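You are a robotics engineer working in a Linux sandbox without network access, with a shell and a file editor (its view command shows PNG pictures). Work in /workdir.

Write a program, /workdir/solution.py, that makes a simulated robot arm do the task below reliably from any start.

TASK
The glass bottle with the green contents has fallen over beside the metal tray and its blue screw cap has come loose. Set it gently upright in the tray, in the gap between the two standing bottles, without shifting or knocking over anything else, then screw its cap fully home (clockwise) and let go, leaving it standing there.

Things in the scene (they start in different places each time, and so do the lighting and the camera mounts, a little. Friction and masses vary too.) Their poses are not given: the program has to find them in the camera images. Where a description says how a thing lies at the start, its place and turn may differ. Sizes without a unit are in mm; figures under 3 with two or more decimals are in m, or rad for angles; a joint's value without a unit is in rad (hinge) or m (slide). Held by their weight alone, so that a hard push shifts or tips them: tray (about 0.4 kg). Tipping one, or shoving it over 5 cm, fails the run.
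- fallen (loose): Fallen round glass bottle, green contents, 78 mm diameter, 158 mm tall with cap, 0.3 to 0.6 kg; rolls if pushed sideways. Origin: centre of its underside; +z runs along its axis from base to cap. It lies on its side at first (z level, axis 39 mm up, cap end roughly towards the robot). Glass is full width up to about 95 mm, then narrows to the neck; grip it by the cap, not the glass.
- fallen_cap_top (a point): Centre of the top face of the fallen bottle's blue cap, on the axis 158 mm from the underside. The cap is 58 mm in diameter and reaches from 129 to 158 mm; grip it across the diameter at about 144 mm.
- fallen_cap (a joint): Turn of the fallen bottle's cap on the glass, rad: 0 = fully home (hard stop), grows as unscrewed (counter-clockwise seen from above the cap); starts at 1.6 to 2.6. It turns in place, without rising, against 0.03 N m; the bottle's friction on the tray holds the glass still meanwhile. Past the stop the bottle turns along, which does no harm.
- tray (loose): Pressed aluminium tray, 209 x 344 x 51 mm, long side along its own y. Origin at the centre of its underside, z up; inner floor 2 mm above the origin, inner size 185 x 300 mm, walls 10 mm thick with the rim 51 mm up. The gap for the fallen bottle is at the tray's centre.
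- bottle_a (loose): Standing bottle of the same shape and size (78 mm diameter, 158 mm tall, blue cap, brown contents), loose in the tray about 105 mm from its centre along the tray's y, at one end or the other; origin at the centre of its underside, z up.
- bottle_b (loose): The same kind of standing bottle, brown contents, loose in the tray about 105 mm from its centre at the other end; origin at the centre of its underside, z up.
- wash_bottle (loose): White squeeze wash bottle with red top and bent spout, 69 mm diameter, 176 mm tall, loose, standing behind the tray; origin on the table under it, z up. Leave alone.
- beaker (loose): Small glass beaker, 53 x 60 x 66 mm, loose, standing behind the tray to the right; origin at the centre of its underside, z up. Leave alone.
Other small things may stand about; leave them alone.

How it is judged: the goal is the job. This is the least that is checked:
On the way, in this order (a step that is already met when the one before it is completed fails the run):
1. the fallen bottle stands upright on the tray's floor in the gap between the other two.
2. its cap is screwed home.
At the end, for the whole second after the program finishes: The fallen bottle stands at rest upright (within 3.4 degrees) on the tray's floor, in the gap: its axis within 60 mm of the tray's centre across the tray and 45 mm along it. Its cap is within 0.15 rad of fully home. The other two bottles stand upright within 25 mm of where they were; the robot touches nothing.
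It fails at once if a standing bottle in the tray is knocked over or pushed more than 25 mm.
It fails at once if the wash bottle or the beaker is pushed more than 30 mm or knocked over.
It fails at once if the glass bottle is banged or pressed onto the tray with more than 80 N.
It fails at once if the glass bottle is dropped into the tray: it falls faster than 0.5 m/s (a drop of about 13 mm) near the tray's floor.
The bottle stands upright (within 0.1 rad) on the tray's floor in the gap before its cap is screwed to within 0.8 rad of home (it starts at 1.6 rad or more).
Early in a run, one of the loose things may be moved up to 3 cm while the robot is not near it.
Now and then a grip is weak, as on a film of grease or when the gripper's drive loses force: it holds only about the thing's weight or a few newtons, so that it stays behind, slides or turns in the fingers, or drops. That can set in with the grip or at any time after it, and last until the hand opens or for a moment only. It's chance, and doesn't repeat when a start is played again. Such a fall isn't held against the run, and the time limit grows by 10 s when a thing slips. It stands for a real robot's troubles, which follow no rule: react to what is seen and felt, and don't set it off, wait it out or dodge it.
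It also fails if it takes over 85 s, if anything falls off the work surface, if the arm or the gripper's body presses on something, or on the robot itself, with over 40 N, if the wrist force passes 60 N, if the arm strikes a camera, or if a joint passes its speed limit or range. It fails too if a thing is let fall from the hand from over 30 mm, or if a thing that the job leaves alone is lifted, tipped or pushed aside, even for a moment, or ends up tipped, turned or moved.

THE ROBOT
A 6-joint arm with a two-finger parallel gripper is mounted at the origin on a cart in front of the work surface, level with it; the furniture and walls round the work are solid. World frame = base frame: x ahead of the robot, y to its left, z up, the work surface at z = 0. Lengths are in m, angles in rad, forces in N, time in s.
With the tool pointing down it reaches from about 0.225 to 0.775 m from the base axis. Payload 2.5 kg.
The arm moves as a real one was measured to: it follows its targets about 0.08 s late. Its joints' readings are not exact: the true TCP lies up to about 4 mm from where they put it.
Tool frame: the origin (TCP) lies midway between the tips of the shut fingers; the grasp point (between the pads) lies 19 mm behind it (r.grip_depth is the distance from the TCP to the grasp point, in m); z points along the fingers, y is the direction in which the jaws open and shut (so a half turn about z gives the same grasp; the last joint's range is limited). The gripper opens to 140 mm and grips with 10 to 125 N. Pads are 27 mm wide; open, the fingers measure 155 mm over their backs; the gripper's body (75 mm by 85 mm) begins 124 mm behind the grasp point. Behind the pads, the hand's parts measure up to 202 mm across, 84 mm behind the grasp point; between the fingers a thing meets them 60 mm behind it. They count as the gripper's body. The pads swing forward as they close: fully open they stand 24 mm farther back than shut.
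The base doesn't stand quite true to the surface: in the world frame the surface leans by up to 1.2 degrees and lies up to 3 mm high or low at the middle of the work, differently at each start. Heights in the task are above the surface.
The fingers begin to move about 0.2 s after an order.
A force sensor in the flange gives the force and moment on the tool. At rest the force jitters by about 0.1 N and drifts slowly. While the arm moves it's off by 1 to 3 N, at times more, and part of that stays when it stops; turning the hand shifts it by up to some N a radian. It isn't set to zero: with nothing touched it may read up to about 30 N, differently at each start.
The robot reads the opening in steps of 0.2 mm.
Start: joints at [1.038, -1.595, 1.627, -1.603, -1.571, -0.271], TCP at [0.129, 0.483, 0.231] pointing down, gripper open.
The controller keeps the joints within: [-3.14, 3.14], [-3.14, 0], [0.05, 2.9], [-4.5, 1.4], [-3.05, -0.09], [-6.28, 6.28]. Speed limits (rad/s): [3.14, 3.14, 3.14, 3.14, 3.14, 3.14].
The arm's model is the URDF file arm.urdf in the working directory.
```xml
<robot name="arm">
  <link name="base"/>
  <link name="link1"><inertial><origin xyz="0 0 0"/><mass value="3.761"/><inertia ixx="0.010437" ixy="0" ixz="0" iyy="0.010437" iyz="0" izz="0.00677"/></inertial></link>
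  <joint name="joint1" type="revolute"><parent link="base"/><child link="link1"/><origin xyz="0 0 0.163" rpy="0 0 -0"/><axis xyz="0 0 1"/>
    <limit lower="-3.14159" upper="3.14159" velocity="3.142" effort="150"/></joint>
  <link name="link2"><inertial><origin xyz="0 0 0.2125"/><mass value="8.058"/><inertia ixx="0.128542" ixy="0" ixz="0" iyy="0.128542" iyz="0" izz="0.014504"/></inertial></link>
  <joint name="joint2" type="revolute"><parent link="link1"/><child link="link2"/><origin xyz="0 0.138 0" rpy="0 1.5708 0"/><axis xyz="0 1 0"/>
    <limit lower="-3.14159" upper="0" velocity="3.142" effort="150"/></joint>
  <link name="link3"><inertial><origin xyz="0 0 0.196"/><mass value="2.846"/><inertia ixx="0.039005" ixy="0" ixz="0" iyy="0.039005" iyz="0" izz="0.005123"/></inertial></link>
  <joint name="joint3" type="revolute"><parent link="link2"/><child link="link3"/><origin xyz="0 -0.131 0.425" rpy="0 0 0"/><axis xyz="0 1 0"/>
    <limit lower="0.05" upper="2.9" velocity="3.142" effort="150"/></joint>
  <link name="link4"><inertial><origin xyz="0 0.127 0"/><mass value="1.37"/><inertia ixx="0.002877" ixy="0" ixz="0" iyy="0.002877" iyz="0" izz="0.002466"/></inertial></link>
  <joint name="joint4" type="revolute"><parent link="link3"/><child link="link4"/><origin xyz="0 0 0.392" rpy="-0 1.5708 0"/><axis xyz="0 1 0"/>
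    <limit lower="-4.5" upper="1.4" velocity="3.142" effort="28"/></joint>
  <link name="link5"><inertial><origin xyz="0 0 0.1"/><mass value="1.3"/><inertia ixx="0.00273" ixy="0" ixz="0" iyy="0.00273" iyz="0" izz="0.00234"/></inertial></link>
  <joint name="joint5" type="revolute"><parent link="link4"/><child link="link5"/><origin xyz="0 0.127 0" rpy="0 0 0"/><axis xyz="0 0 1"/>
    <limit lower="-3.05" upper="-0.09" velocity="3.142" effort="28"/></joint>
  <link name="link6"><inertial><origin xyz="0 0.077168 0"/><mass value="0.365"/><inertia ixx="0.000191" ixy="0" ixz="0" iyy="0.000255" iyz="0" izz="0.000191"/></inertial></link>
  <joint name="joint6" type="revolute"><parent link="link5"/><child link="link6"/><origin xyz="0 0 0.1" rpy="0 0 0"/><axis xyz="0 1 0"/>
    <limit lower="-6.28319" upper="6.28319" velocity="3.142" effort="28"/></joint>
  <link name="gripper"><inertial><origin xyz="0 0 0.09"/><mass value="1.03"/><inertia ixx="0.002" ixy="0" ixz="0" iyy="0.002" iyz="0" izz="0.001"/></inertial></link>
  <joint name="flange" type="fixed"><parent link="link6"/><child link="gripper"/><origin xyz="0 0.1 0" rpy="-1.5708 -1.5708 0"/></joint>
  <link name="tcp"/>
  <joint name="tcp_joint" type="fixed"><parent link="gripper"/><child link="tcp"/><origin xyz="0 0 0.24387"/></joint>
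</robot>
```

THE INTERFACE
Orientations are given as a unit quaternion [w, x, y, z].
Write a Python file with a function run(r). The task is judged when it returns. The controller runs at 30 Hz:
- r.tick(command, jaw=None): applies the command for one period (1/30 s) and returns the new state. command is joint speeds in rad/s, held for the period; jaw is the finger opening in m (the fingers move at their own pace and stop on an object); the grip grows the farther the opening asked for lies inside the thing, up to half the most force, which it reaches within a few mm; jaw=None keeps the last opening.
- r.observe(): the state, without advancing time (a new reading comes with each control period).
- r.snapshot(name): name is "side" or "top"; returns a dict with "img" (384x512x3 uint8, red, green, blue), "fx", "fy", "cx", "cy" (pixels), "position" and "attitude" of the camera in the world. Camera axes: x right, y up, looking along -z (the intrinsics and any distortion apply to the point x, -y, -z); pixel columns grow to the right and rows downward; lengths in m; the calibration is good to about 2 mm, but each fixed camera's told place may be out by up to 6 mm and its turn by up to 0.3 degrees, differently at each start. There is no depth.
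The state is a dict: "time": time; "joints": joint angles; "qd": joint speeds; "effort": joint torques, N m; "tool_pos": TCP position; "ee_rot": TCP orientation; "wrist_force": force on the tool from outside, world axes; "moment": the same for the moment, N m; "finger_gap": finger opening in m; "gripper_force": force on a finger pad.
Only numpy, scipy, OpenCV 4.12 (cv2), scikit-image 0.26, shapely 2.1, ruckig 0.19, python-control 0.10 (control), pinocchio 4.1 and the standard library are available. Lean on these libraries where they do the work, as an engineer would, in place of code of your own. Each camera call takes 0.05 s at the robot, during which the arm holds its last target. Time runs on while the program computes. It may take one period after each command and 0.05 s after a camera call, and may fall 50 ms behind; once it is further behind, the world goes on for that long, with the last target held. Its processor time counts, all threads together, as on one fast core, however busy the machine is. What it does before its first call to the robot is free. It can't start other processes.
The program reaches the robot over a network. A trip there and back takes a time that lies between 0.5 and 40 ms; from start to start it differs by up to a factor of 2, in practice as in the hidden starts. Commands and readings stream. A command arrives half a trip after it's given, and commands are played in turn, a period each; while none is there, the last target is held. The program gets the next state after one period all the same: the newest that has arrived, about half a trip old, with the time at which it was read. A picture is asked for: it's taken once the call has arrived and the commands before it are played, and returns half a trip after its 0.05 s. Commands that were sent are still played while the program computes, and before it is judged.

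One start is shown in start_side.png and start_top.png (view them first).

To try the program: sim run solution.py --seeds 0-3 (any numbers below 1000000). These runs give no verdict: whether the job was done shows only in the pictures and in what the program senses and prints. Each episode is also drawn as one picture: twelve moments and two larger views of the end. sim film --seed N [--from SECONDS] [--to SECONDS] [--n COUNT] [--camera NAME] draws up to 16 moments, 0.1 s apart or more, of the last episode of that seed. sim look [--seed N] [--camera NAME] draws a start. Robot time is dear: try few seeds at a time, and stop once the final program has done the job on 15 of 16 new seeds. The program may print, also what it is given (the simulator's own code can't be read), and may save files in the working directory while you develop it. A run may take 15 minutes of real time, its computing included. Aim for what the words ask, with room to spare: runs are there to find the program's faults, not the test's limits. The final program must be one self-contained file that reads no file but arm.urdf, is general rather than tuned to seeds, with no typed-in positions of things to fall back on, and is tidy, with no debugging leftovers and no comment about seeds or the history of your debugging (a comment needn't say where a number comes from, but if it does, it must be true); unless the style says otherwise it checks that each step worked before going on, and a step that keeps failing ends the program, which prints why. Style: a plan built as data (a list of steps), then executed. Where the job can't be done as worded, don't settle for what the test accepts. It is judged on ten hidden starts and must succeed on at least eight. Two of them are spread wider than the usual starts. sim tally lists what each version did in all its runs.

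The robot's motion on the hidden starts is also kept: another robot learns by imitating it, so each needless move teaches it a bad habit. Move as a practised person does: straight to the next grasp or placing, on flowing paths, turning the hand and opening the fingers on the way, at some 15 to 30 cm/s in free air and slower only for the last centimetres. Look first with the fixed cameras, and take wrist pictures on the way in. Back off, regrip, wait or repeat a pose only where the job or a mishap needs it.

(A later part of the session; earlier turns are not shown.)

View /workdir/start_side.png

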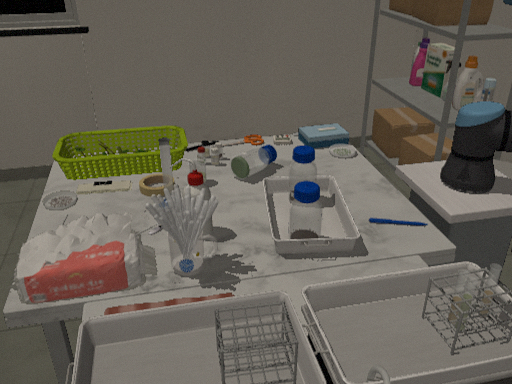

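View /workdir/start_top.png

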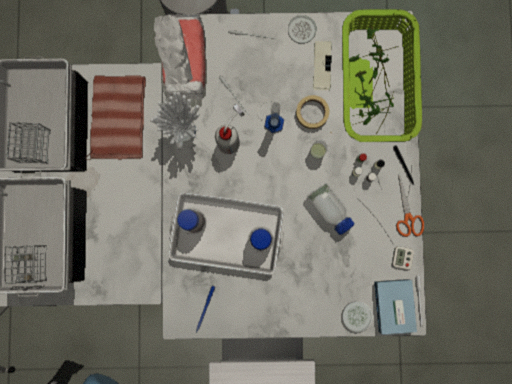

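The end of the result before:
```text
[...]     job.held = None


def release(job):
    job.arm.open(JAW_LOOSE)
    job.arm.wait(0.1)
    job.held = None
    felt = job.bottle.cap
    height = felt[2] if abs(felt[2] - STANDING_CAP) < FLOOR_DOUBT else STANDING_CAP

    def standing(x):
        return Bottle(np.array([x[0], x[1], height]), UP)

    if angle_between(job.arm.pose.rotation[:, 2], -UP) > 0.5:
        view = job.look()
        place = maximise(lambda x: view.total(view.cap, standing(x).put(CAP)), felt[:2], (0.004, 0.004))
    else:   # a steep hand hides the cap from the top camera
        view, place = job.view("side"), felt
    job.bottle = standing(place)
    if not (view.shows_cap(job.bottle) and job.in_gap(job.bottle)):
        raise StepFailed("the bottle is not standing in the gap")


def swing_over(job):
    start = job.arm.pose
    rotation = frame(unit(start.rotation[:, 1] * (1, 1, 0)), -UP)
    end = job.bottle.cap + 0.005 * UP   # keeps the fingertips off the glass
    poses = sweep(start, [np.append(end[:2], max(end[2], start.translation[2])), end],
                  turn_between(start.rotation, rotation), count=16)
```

```bash
cd /workdir && sed -n 1000,1140p solution.py
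```

View /workdir/pics/film_56_100.png

View /workdir/pics/film_56_101.png

View /workdir/pics/film_56_102.png

View /workdir/pics/film_56_103.png

```text
                  turn_between(start.rotation, rotation), count=16)
    job.arm.jaw = JAW_LOOSE
    job.arm.go(first([job.route(poses, 0.005, JAW_LOOSE)], "no way over the cap"), 0.15)
    job.arm.wait(0.1)


def screw_stroke(job, press):
    """Grip, turn clockwise while pressing so that the glass stays put, and let go.

    The torque reading drifts as the hand turns, so only its jumps count: up at the stop,
    which ends the turn, and down on letting go, which is returned.
    """
    arm = job.arm
    free = arm.force[2]
    close_on_cap(arm)
    start, q = arm.pose, arm.target
    end = min(SCREW_STROKE, JOINT_HIGH[5] - q[5])
    turned = speed = sunk = 0.0
    torques = []
    while turned < end - 1e-3:
        speed = min(SCREW_SPEED, speed + 5 * DT, np.sqrt(10 * (end - turned)))
        turned = min(end, turned + speed * DT)
        sunk += 0.0004 * np.clip(press - (arm.force[2] - free), -15, 15) * DT
        sunk = np.clip(sunk, -0.005, 0.004)
        q = job.kinematics.solve(start * pin.SE3(pin.exp3(turned * UP), sunk * UP), q)
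        arm.tick(q)
        if not arm.holding:
            break
        torques.append(arm.state["moment"][2])
        if turned > 0.7:
            before, lately, now = (np.mean(torques[i - 2:i or None]) for i in (-8, -4, 0))
            if (now - lately) - (lately - before) > STOP_TORQUE and now - lately > STOP_TORQUE / 2:
                end = min(end, turned + 0.25)
    arm.jaw = JAW_LOOSE
    arm.wait(0.17)
    twisted = arm.torque
    arm.open(JAW_LOOSE)
    arm.wait(0.07)
    return twisted - arm.torque


def screw(job):
    arm = job.arm
    for press in SCREW_PRESSES:
        if JOINT_HIGH[5] - arm.target[5] < 1.5:
            arm.go(np.linspace(arm.target, arm.target - np.pi * np.eye(6)[5], 8), FREE_SPEED)
            arm.wait(0.1)
        if screw_stroke(job, press) > STOP_TORQUE:
            return
    raise StepFailed("the cap's stop was not felt")


def withdraw(job):
    start = job.arm.pose
    poses = sweep(start, [start.translation + 0.07 * UP], count=8)
    job.arm.go(first([job.kinematics.track(poses, job.arm.target)], "no way up"), 0.2)
    job.arm.wait(0.1)
    if not job.view("side").shows_cap(job.bottle):
        raise StepFailed("the bottle did not stay standing")


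def let_go(job):
    """Unless the bottle is still in hand above the table, open the fingers and make room to look."""
    arm = job.arm
    arm.wait(0.1)
    if job.held and arm.holding:
        return
    job.held = None
    arm.open(max(arm.jaw, JAW_LOOSE))
    start = arm.pose
    ways = (job.route(sweep(start, [start.translation + HOVER * back], count=8), 0.005, arm.jaw)
            for back in (-start.rotation[:, 2], UP))
    arm.go(first(ways, "no room to back off"), 0.2)
    arm.wait(0.1)


def clear_view(job):
    """Take the arm back to where it started, out of the cameras' way."""
    if job.tray and np.abs(job.arm.target - job.home).max() > 0.01:
        job.arm.go(first([transfer(job, job.home)], "no way out of the cameras' view"), FREE_SPEED)
    job.arm.wait(0.2)


# ---------------------------------------------------------------- the plan

@dataclass(frozen=True)
class Step:
    name: str
    act: Callable
    remedy: tuple = ()   # steps to take if it fails, before planning afresh


BACK_OFF = (Step("back off", let_go),)
REGRIP = (Step("stand the bottle on the table", stand_on_table, BACK_OFF), *BACK_OFF)

SURVEY = [Step("survey the table", survey, (Step("clear the view", clear_view),))]
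APPROACH = [Step("reach for the cap", reach, BACK_OFF),
            Step("aim at the cap", aim)]
PICK_UP = [Step("grip the cap", grip, BACK_OFF)]
PLACE = [Step("raise the bottle", raise_upright, BACK_OFF),
         Step("see the bottle hang upright", check_upright, BACK_OFF),
         Step("go on with this grip", check_grip, REGRIP),
         Step("set the bottle down in the gap", set_down, BACK_OFF),
         Step("let the bottle stand", release, BACK_OFF)]
CLOSE = [Step("swing over the cap", swing_over, BACK_OFF),
         Step("screw the cap home", screw, BACK_OFF),
         Step("withdraw", withdraw)]


def build_plan(job):
    """The steps that are left to do, as things stand."""
    if job.held:
        return PLACE + CLOSE
    if job.in_gap(job.bottle):
        return APPROACH + CLOSE
    return APPROACH + PICK_UP + PLACE + CLOSE


def execute(job, plan, failures):
    """Run the steps in order. True if all worked; if not, the failed step's remedy is run."""
    for step in plan:
        try:
            step.act(job)
        except StepFailed as reason:
            failures[step.name] += 1
            print(f"{job.arm.state['time']:.1f} s: could not {step.name}: {reason}")
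            if failures[step.name] < MAX_FAILURES:
                execute(job, step.remedy, failures)
            return False
    return True


def run(r):
    job, failures = Job(r), Counter()
    while max(failures.values(), default=0) < MAX_FAILURES:
        if (job.held or execute(job, SURVEY, failures)) and execute(job, build_plan(job), failures):
            print(f"{job.arm.state['time']:.1f} s: the bottle stands in the gap with its cap home")
            return
    print(f"giving up: could not {failures.most_common(1)[0][0]} in {MAX_FAILURES} tries")
```

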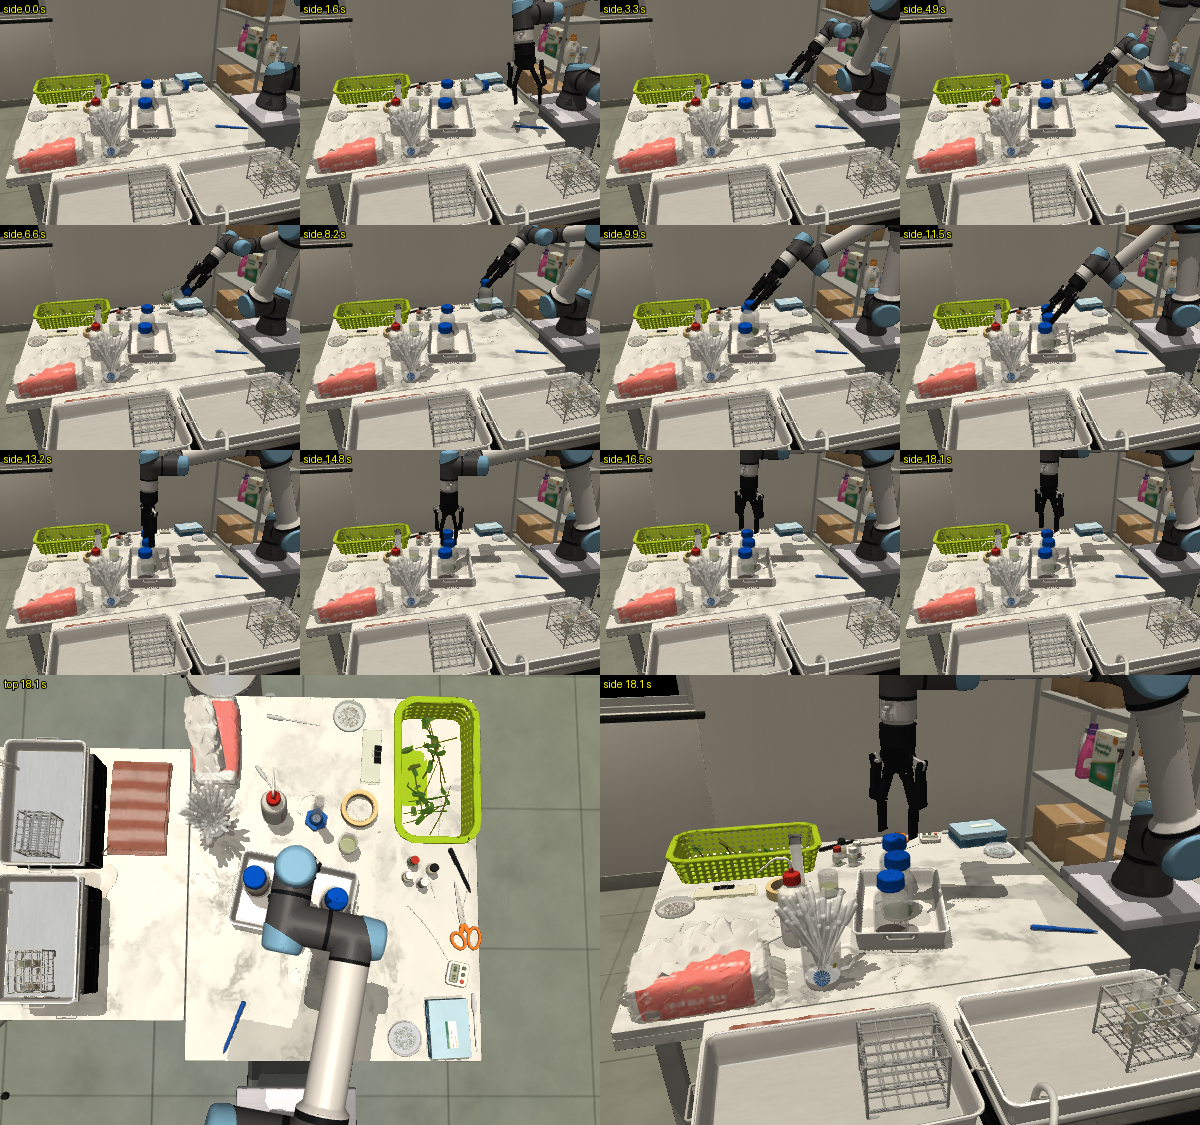

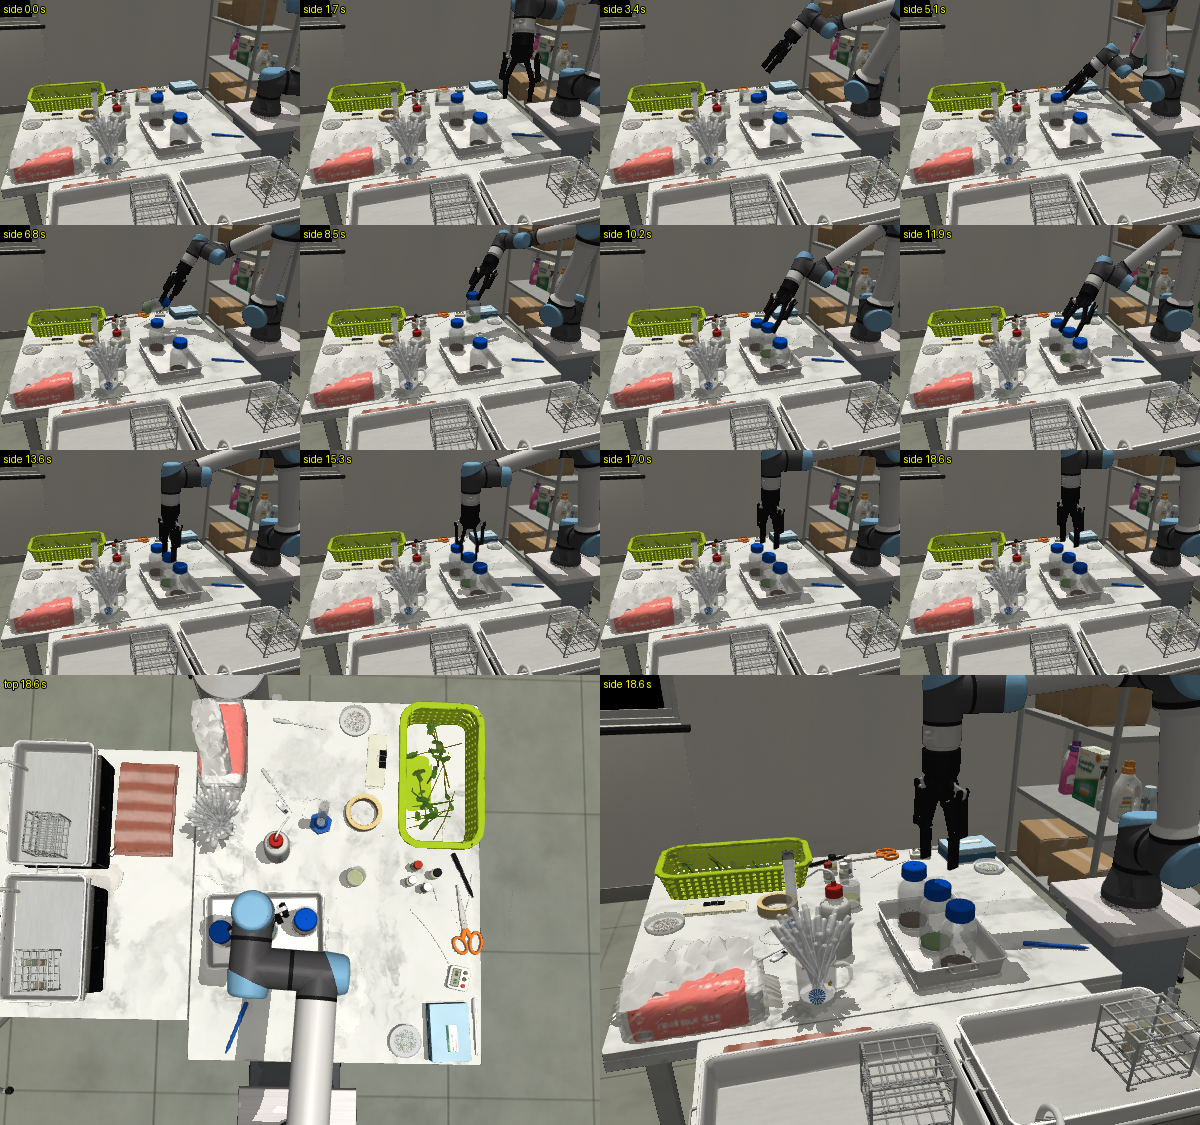

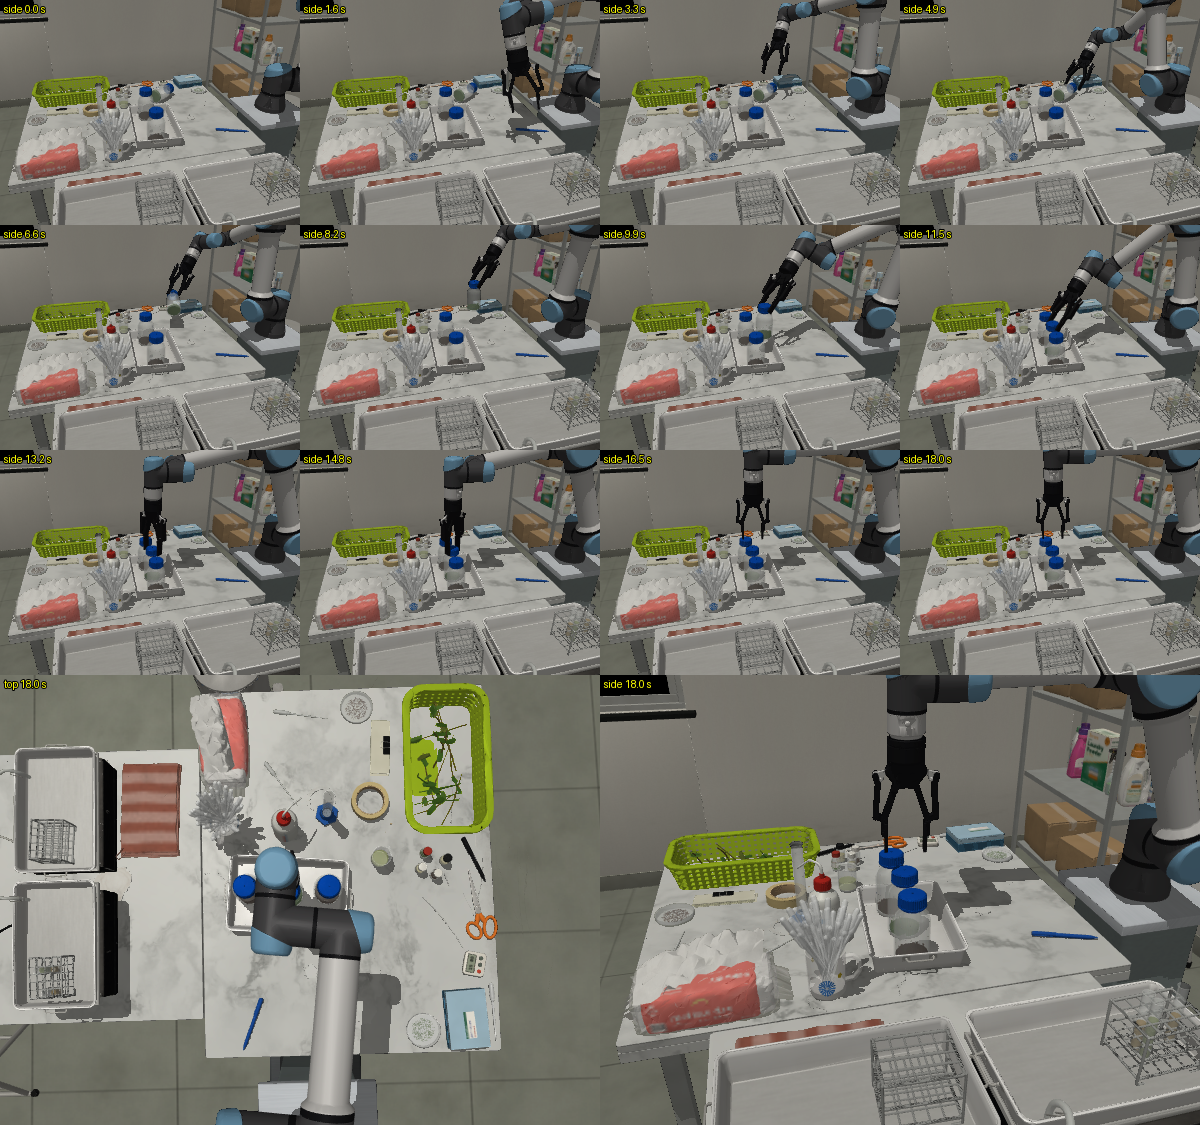

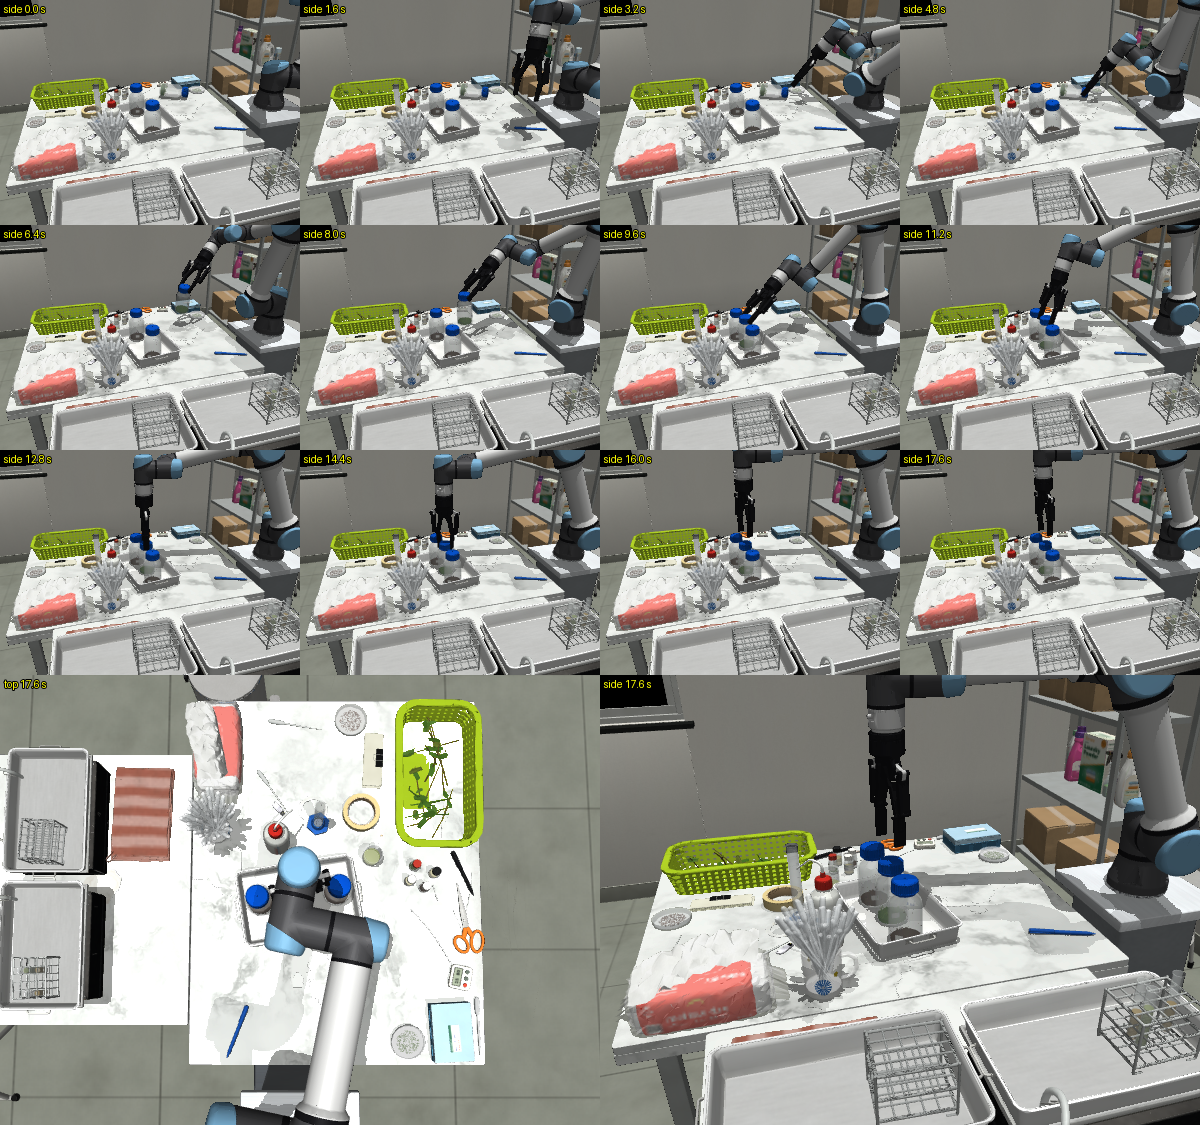

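```bash
cd /workdir && sim run solution.py --seeds 104-109 2>&1 | tail -50
```

```text
seed 104: ran (17.97 s)
  peaks (forces smoothed over 0.04 s; joint_speed as a share of its limit): {'wrist_N': 11.28, 'joint_speed': 0.5}
  printed:
    16.6 s: the bottle stands in the gap with its cap home
seed 105: ran (17.11 s)
  peaks (forces smoothed over 0.04 s; joint_speed as a share of its limit): {'wrist_N': 12.0, 'joint_speed': 0.56}
  printed:
    15.8 s: the bottle stands in the gap with its cap home
seed 106: ran (17.27 s)
  peaks (forces smoothed over 0.04 s; joint_speed as a share of its limit): {'wrist_N': 12.33, 'joint_speed': 0.56}
  printed:
    15.9 s: the bottle stands in the gap with its cap home
seed 107: ran (18.76 s, 0.05 s of it while the program computed)
  peaks (forces smoothed over 0.04 s; joint_speed as a share of its limit): {'wrist_N': 9.53, 'joint_speed': 0.55}
  printed:
    17.4 s: the bottle stands in the gap with its cap home
seed 108: ran (17.17 s)
  peaks (forces smoothed over 0.04 s; joint_speed as a share of its limit): {'wrist_N': 10.73, 'joint_speed': 0.56}
  printed:
    15.8 s: the bottle stands in the gap with its cap home
seed 109: ran (18.07 s)
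  peaks (forces smoothed over 0.04 s; joint_speed as a share of its limit): {'wrist_N': 8.93, 'joint_speed': 0.57}
  printed:
    16.7 s: the bottle stands in the gap with its cap home
seed 104 drawn, picture: /workdir/pics/film_62_104.png
seed 105 drawn, picture: /workdir/pics/film_62_105.png
seed 106 drawn, picture: /workdir/pics/film_62_106.png
seed 107 drawn, picture: /workdir/pics/film_62_107.png
seed 108 drawn, picture: /workdir/pics/film_62_108.png
seed 109 drawn, picture: /workdir/pics/film_62_109.png
6 run
```

```bash
cd /workdir && cat > dev/ends.py <<'E'
import sys,glob,cv2,numpy as np
rows=[]
for s in sys.argv[1:]:
    f=sorted(glob.glob(f'pics/film_*_{s}.png'))[-1]
    im=cv2.imread(f)
    a=cv2.resize(im[0:225,0:300][50:170,60:260],(500,300),interpolation=cv2.INTER_CUBIC)
    b=im[675:,600:][100:400,100:500]; c=im[675:,:600][80:380,150:500]
    r=np.hstack([a,b,c]); cv2.putText(r,s,(5,25),0,0.8,(0,255,255),2); rows.append(r)
cv2.imwrite('/tmp/ends.png',np.vstack(rows))
E
python dev/ends.py 104 105 106 107 108 109
```

View /tmp/ends.png

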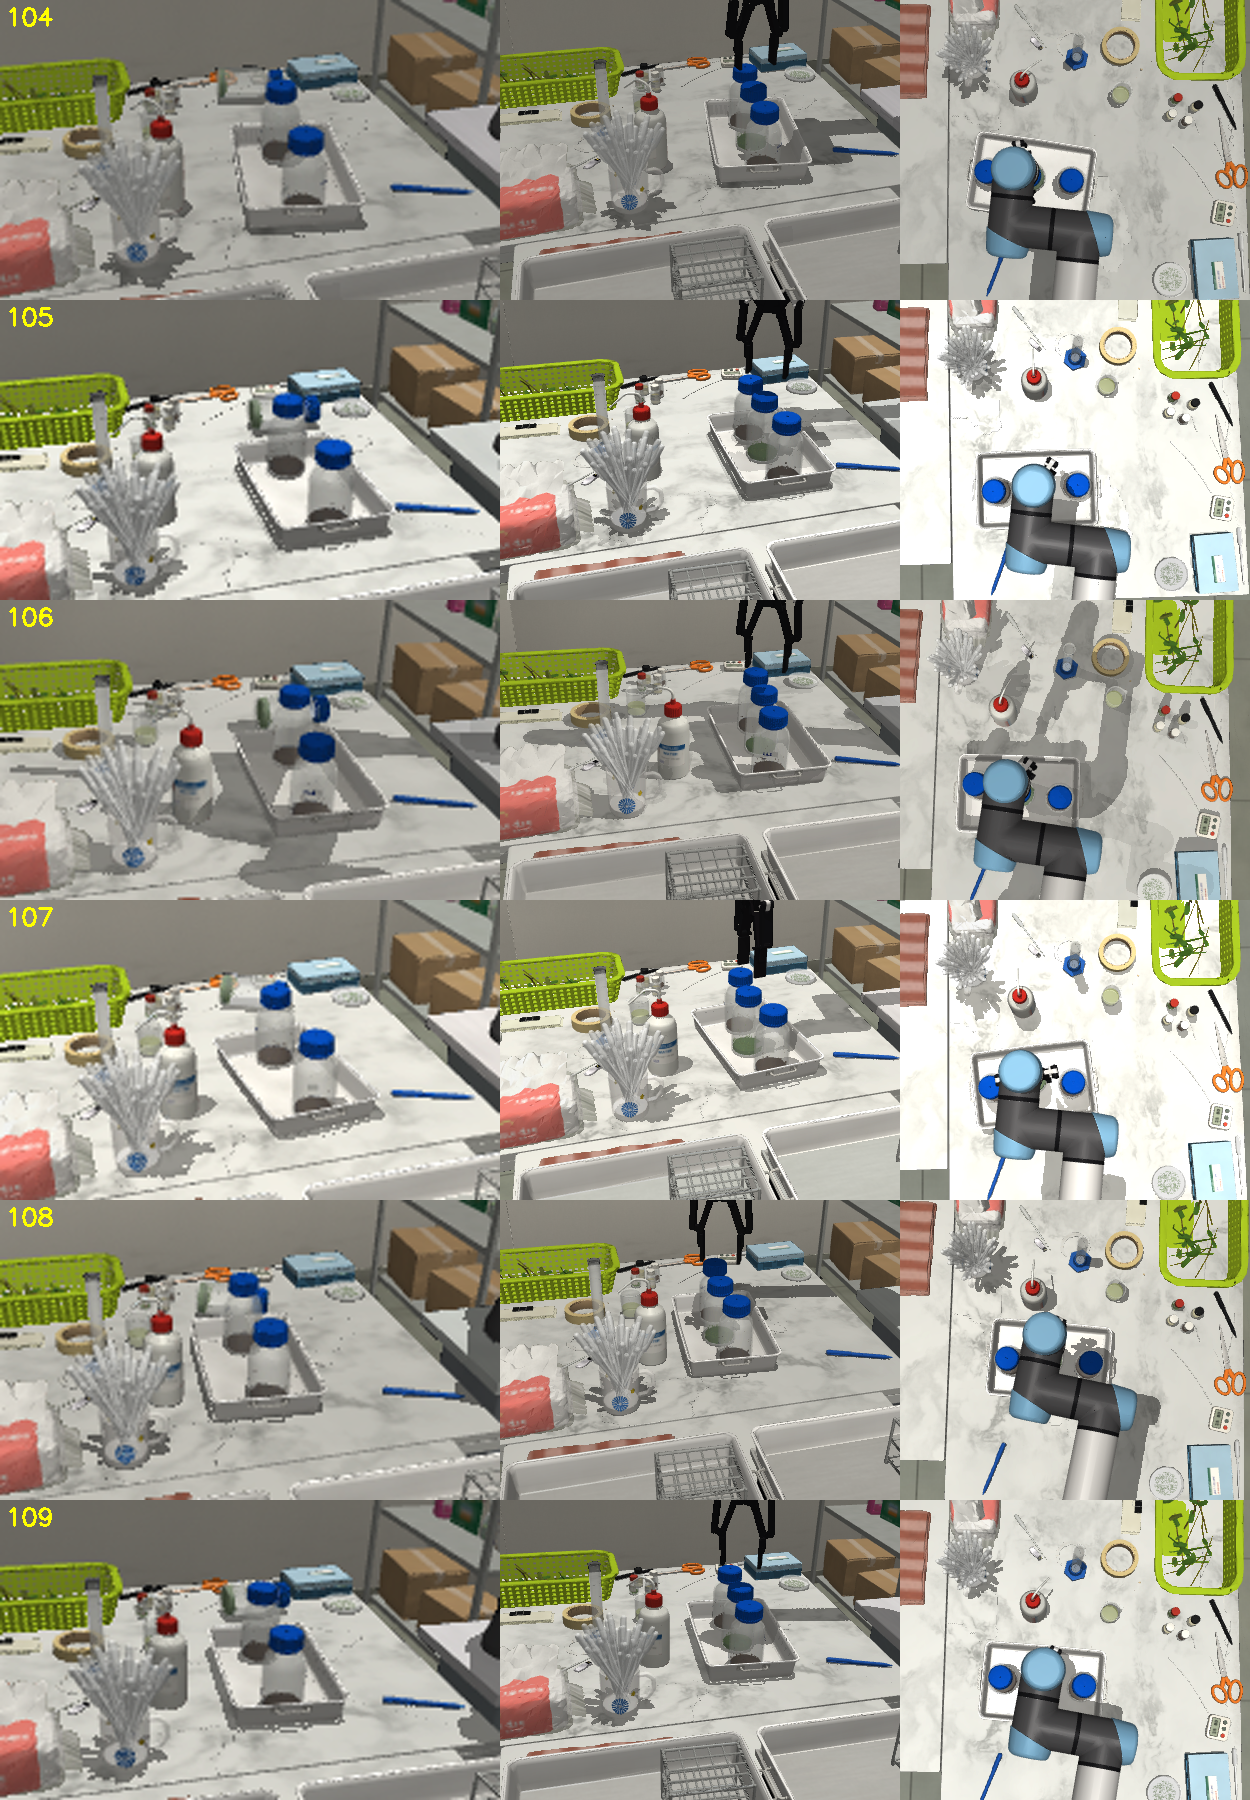

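```bash
cd /workdir && sim run solution.py --seeds 110-115 2>&1 | tail -50; python dev/ends.py 110 111 112 113 114 115
```

View /tmp/ends.png

```text
seed 110: ran (18.29 s, 0.09 s of it while the program computed)
  peaks (forces smoothed over 0.04 s; joint_speed as a share of its limit): {'wrist_N': 9.07, 'joint_speed': 0.56}
  printed:
    16.9 s: the bottle stands in the gap with its cap home
seed 111: ran (17.41 s)
  peaks (forces smoothed over 0.04 s; joint_speed as a share of its limit): {'wrist_N': 8.73, 'joint_speed': 0.55}
  printed:
    16.1 s: the bottle stands in the gap with its cap home
seed 112: ran (17.17 s)
  peaks (forces smoothed over 0.04 s; joint_speed as a share of its limit): {'wrist_N': 9.31, 'joint_speed': 0.53}
  printed:
    15.8 s: the bottle stands in the gap with its cap home
seed 113: ran (18.44 s)
  peaks (forces smoothed over 0.04 s; joint_speed as a share of its limit): {'wrist_N': 12.7, 'joint_speed': 0.57}
  printed:
    17.1 s: the bottle stands in the gap with its cap home
seed 114: ran (18.17 s)
  peaks (forces smoothed over 0.04 s; joint_speed as a share of its limit): {'wrist_N': 9.59, 'joint_speed': 0.56}
  printed:
    16.8 s: the bottle stands in the gap with its cap home
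seed 115: ran (2.11 s)
  peaks (forces smoothed over 0.04 s; joint_speed as a share of its limit): {'wrist_N': 0.02, 'joint_speed': 0.0}
  printed:
    0.0 s: could not survey the table: no tray with two standing bottles in sight
    0.2 s: could not survey the table: no tray with two standing bottles in sight
    0.5 s: could not survey the table: no tray with two standing bottles in sight
    0.8 s: could not survey the table: no tray with two standing bottles in sight
    giving up: could not survey the table in 4 tries
seed 110 drawn, picture: /workdir/pics/film_68_110.png
seed 111 drawn, picture: /workdir/pics/film_68_111.png
seed 112 drawn, picture: /workdir/pics/film_68_112.png
seed 113 drawn, picture: /workdir/pics/film_68_113.png
seed 114 drawn, picture: /workdir/pics/film_68_114.png
seed 115 drawn, picture: /workdir/pics/film_68_115.png
6 run
```

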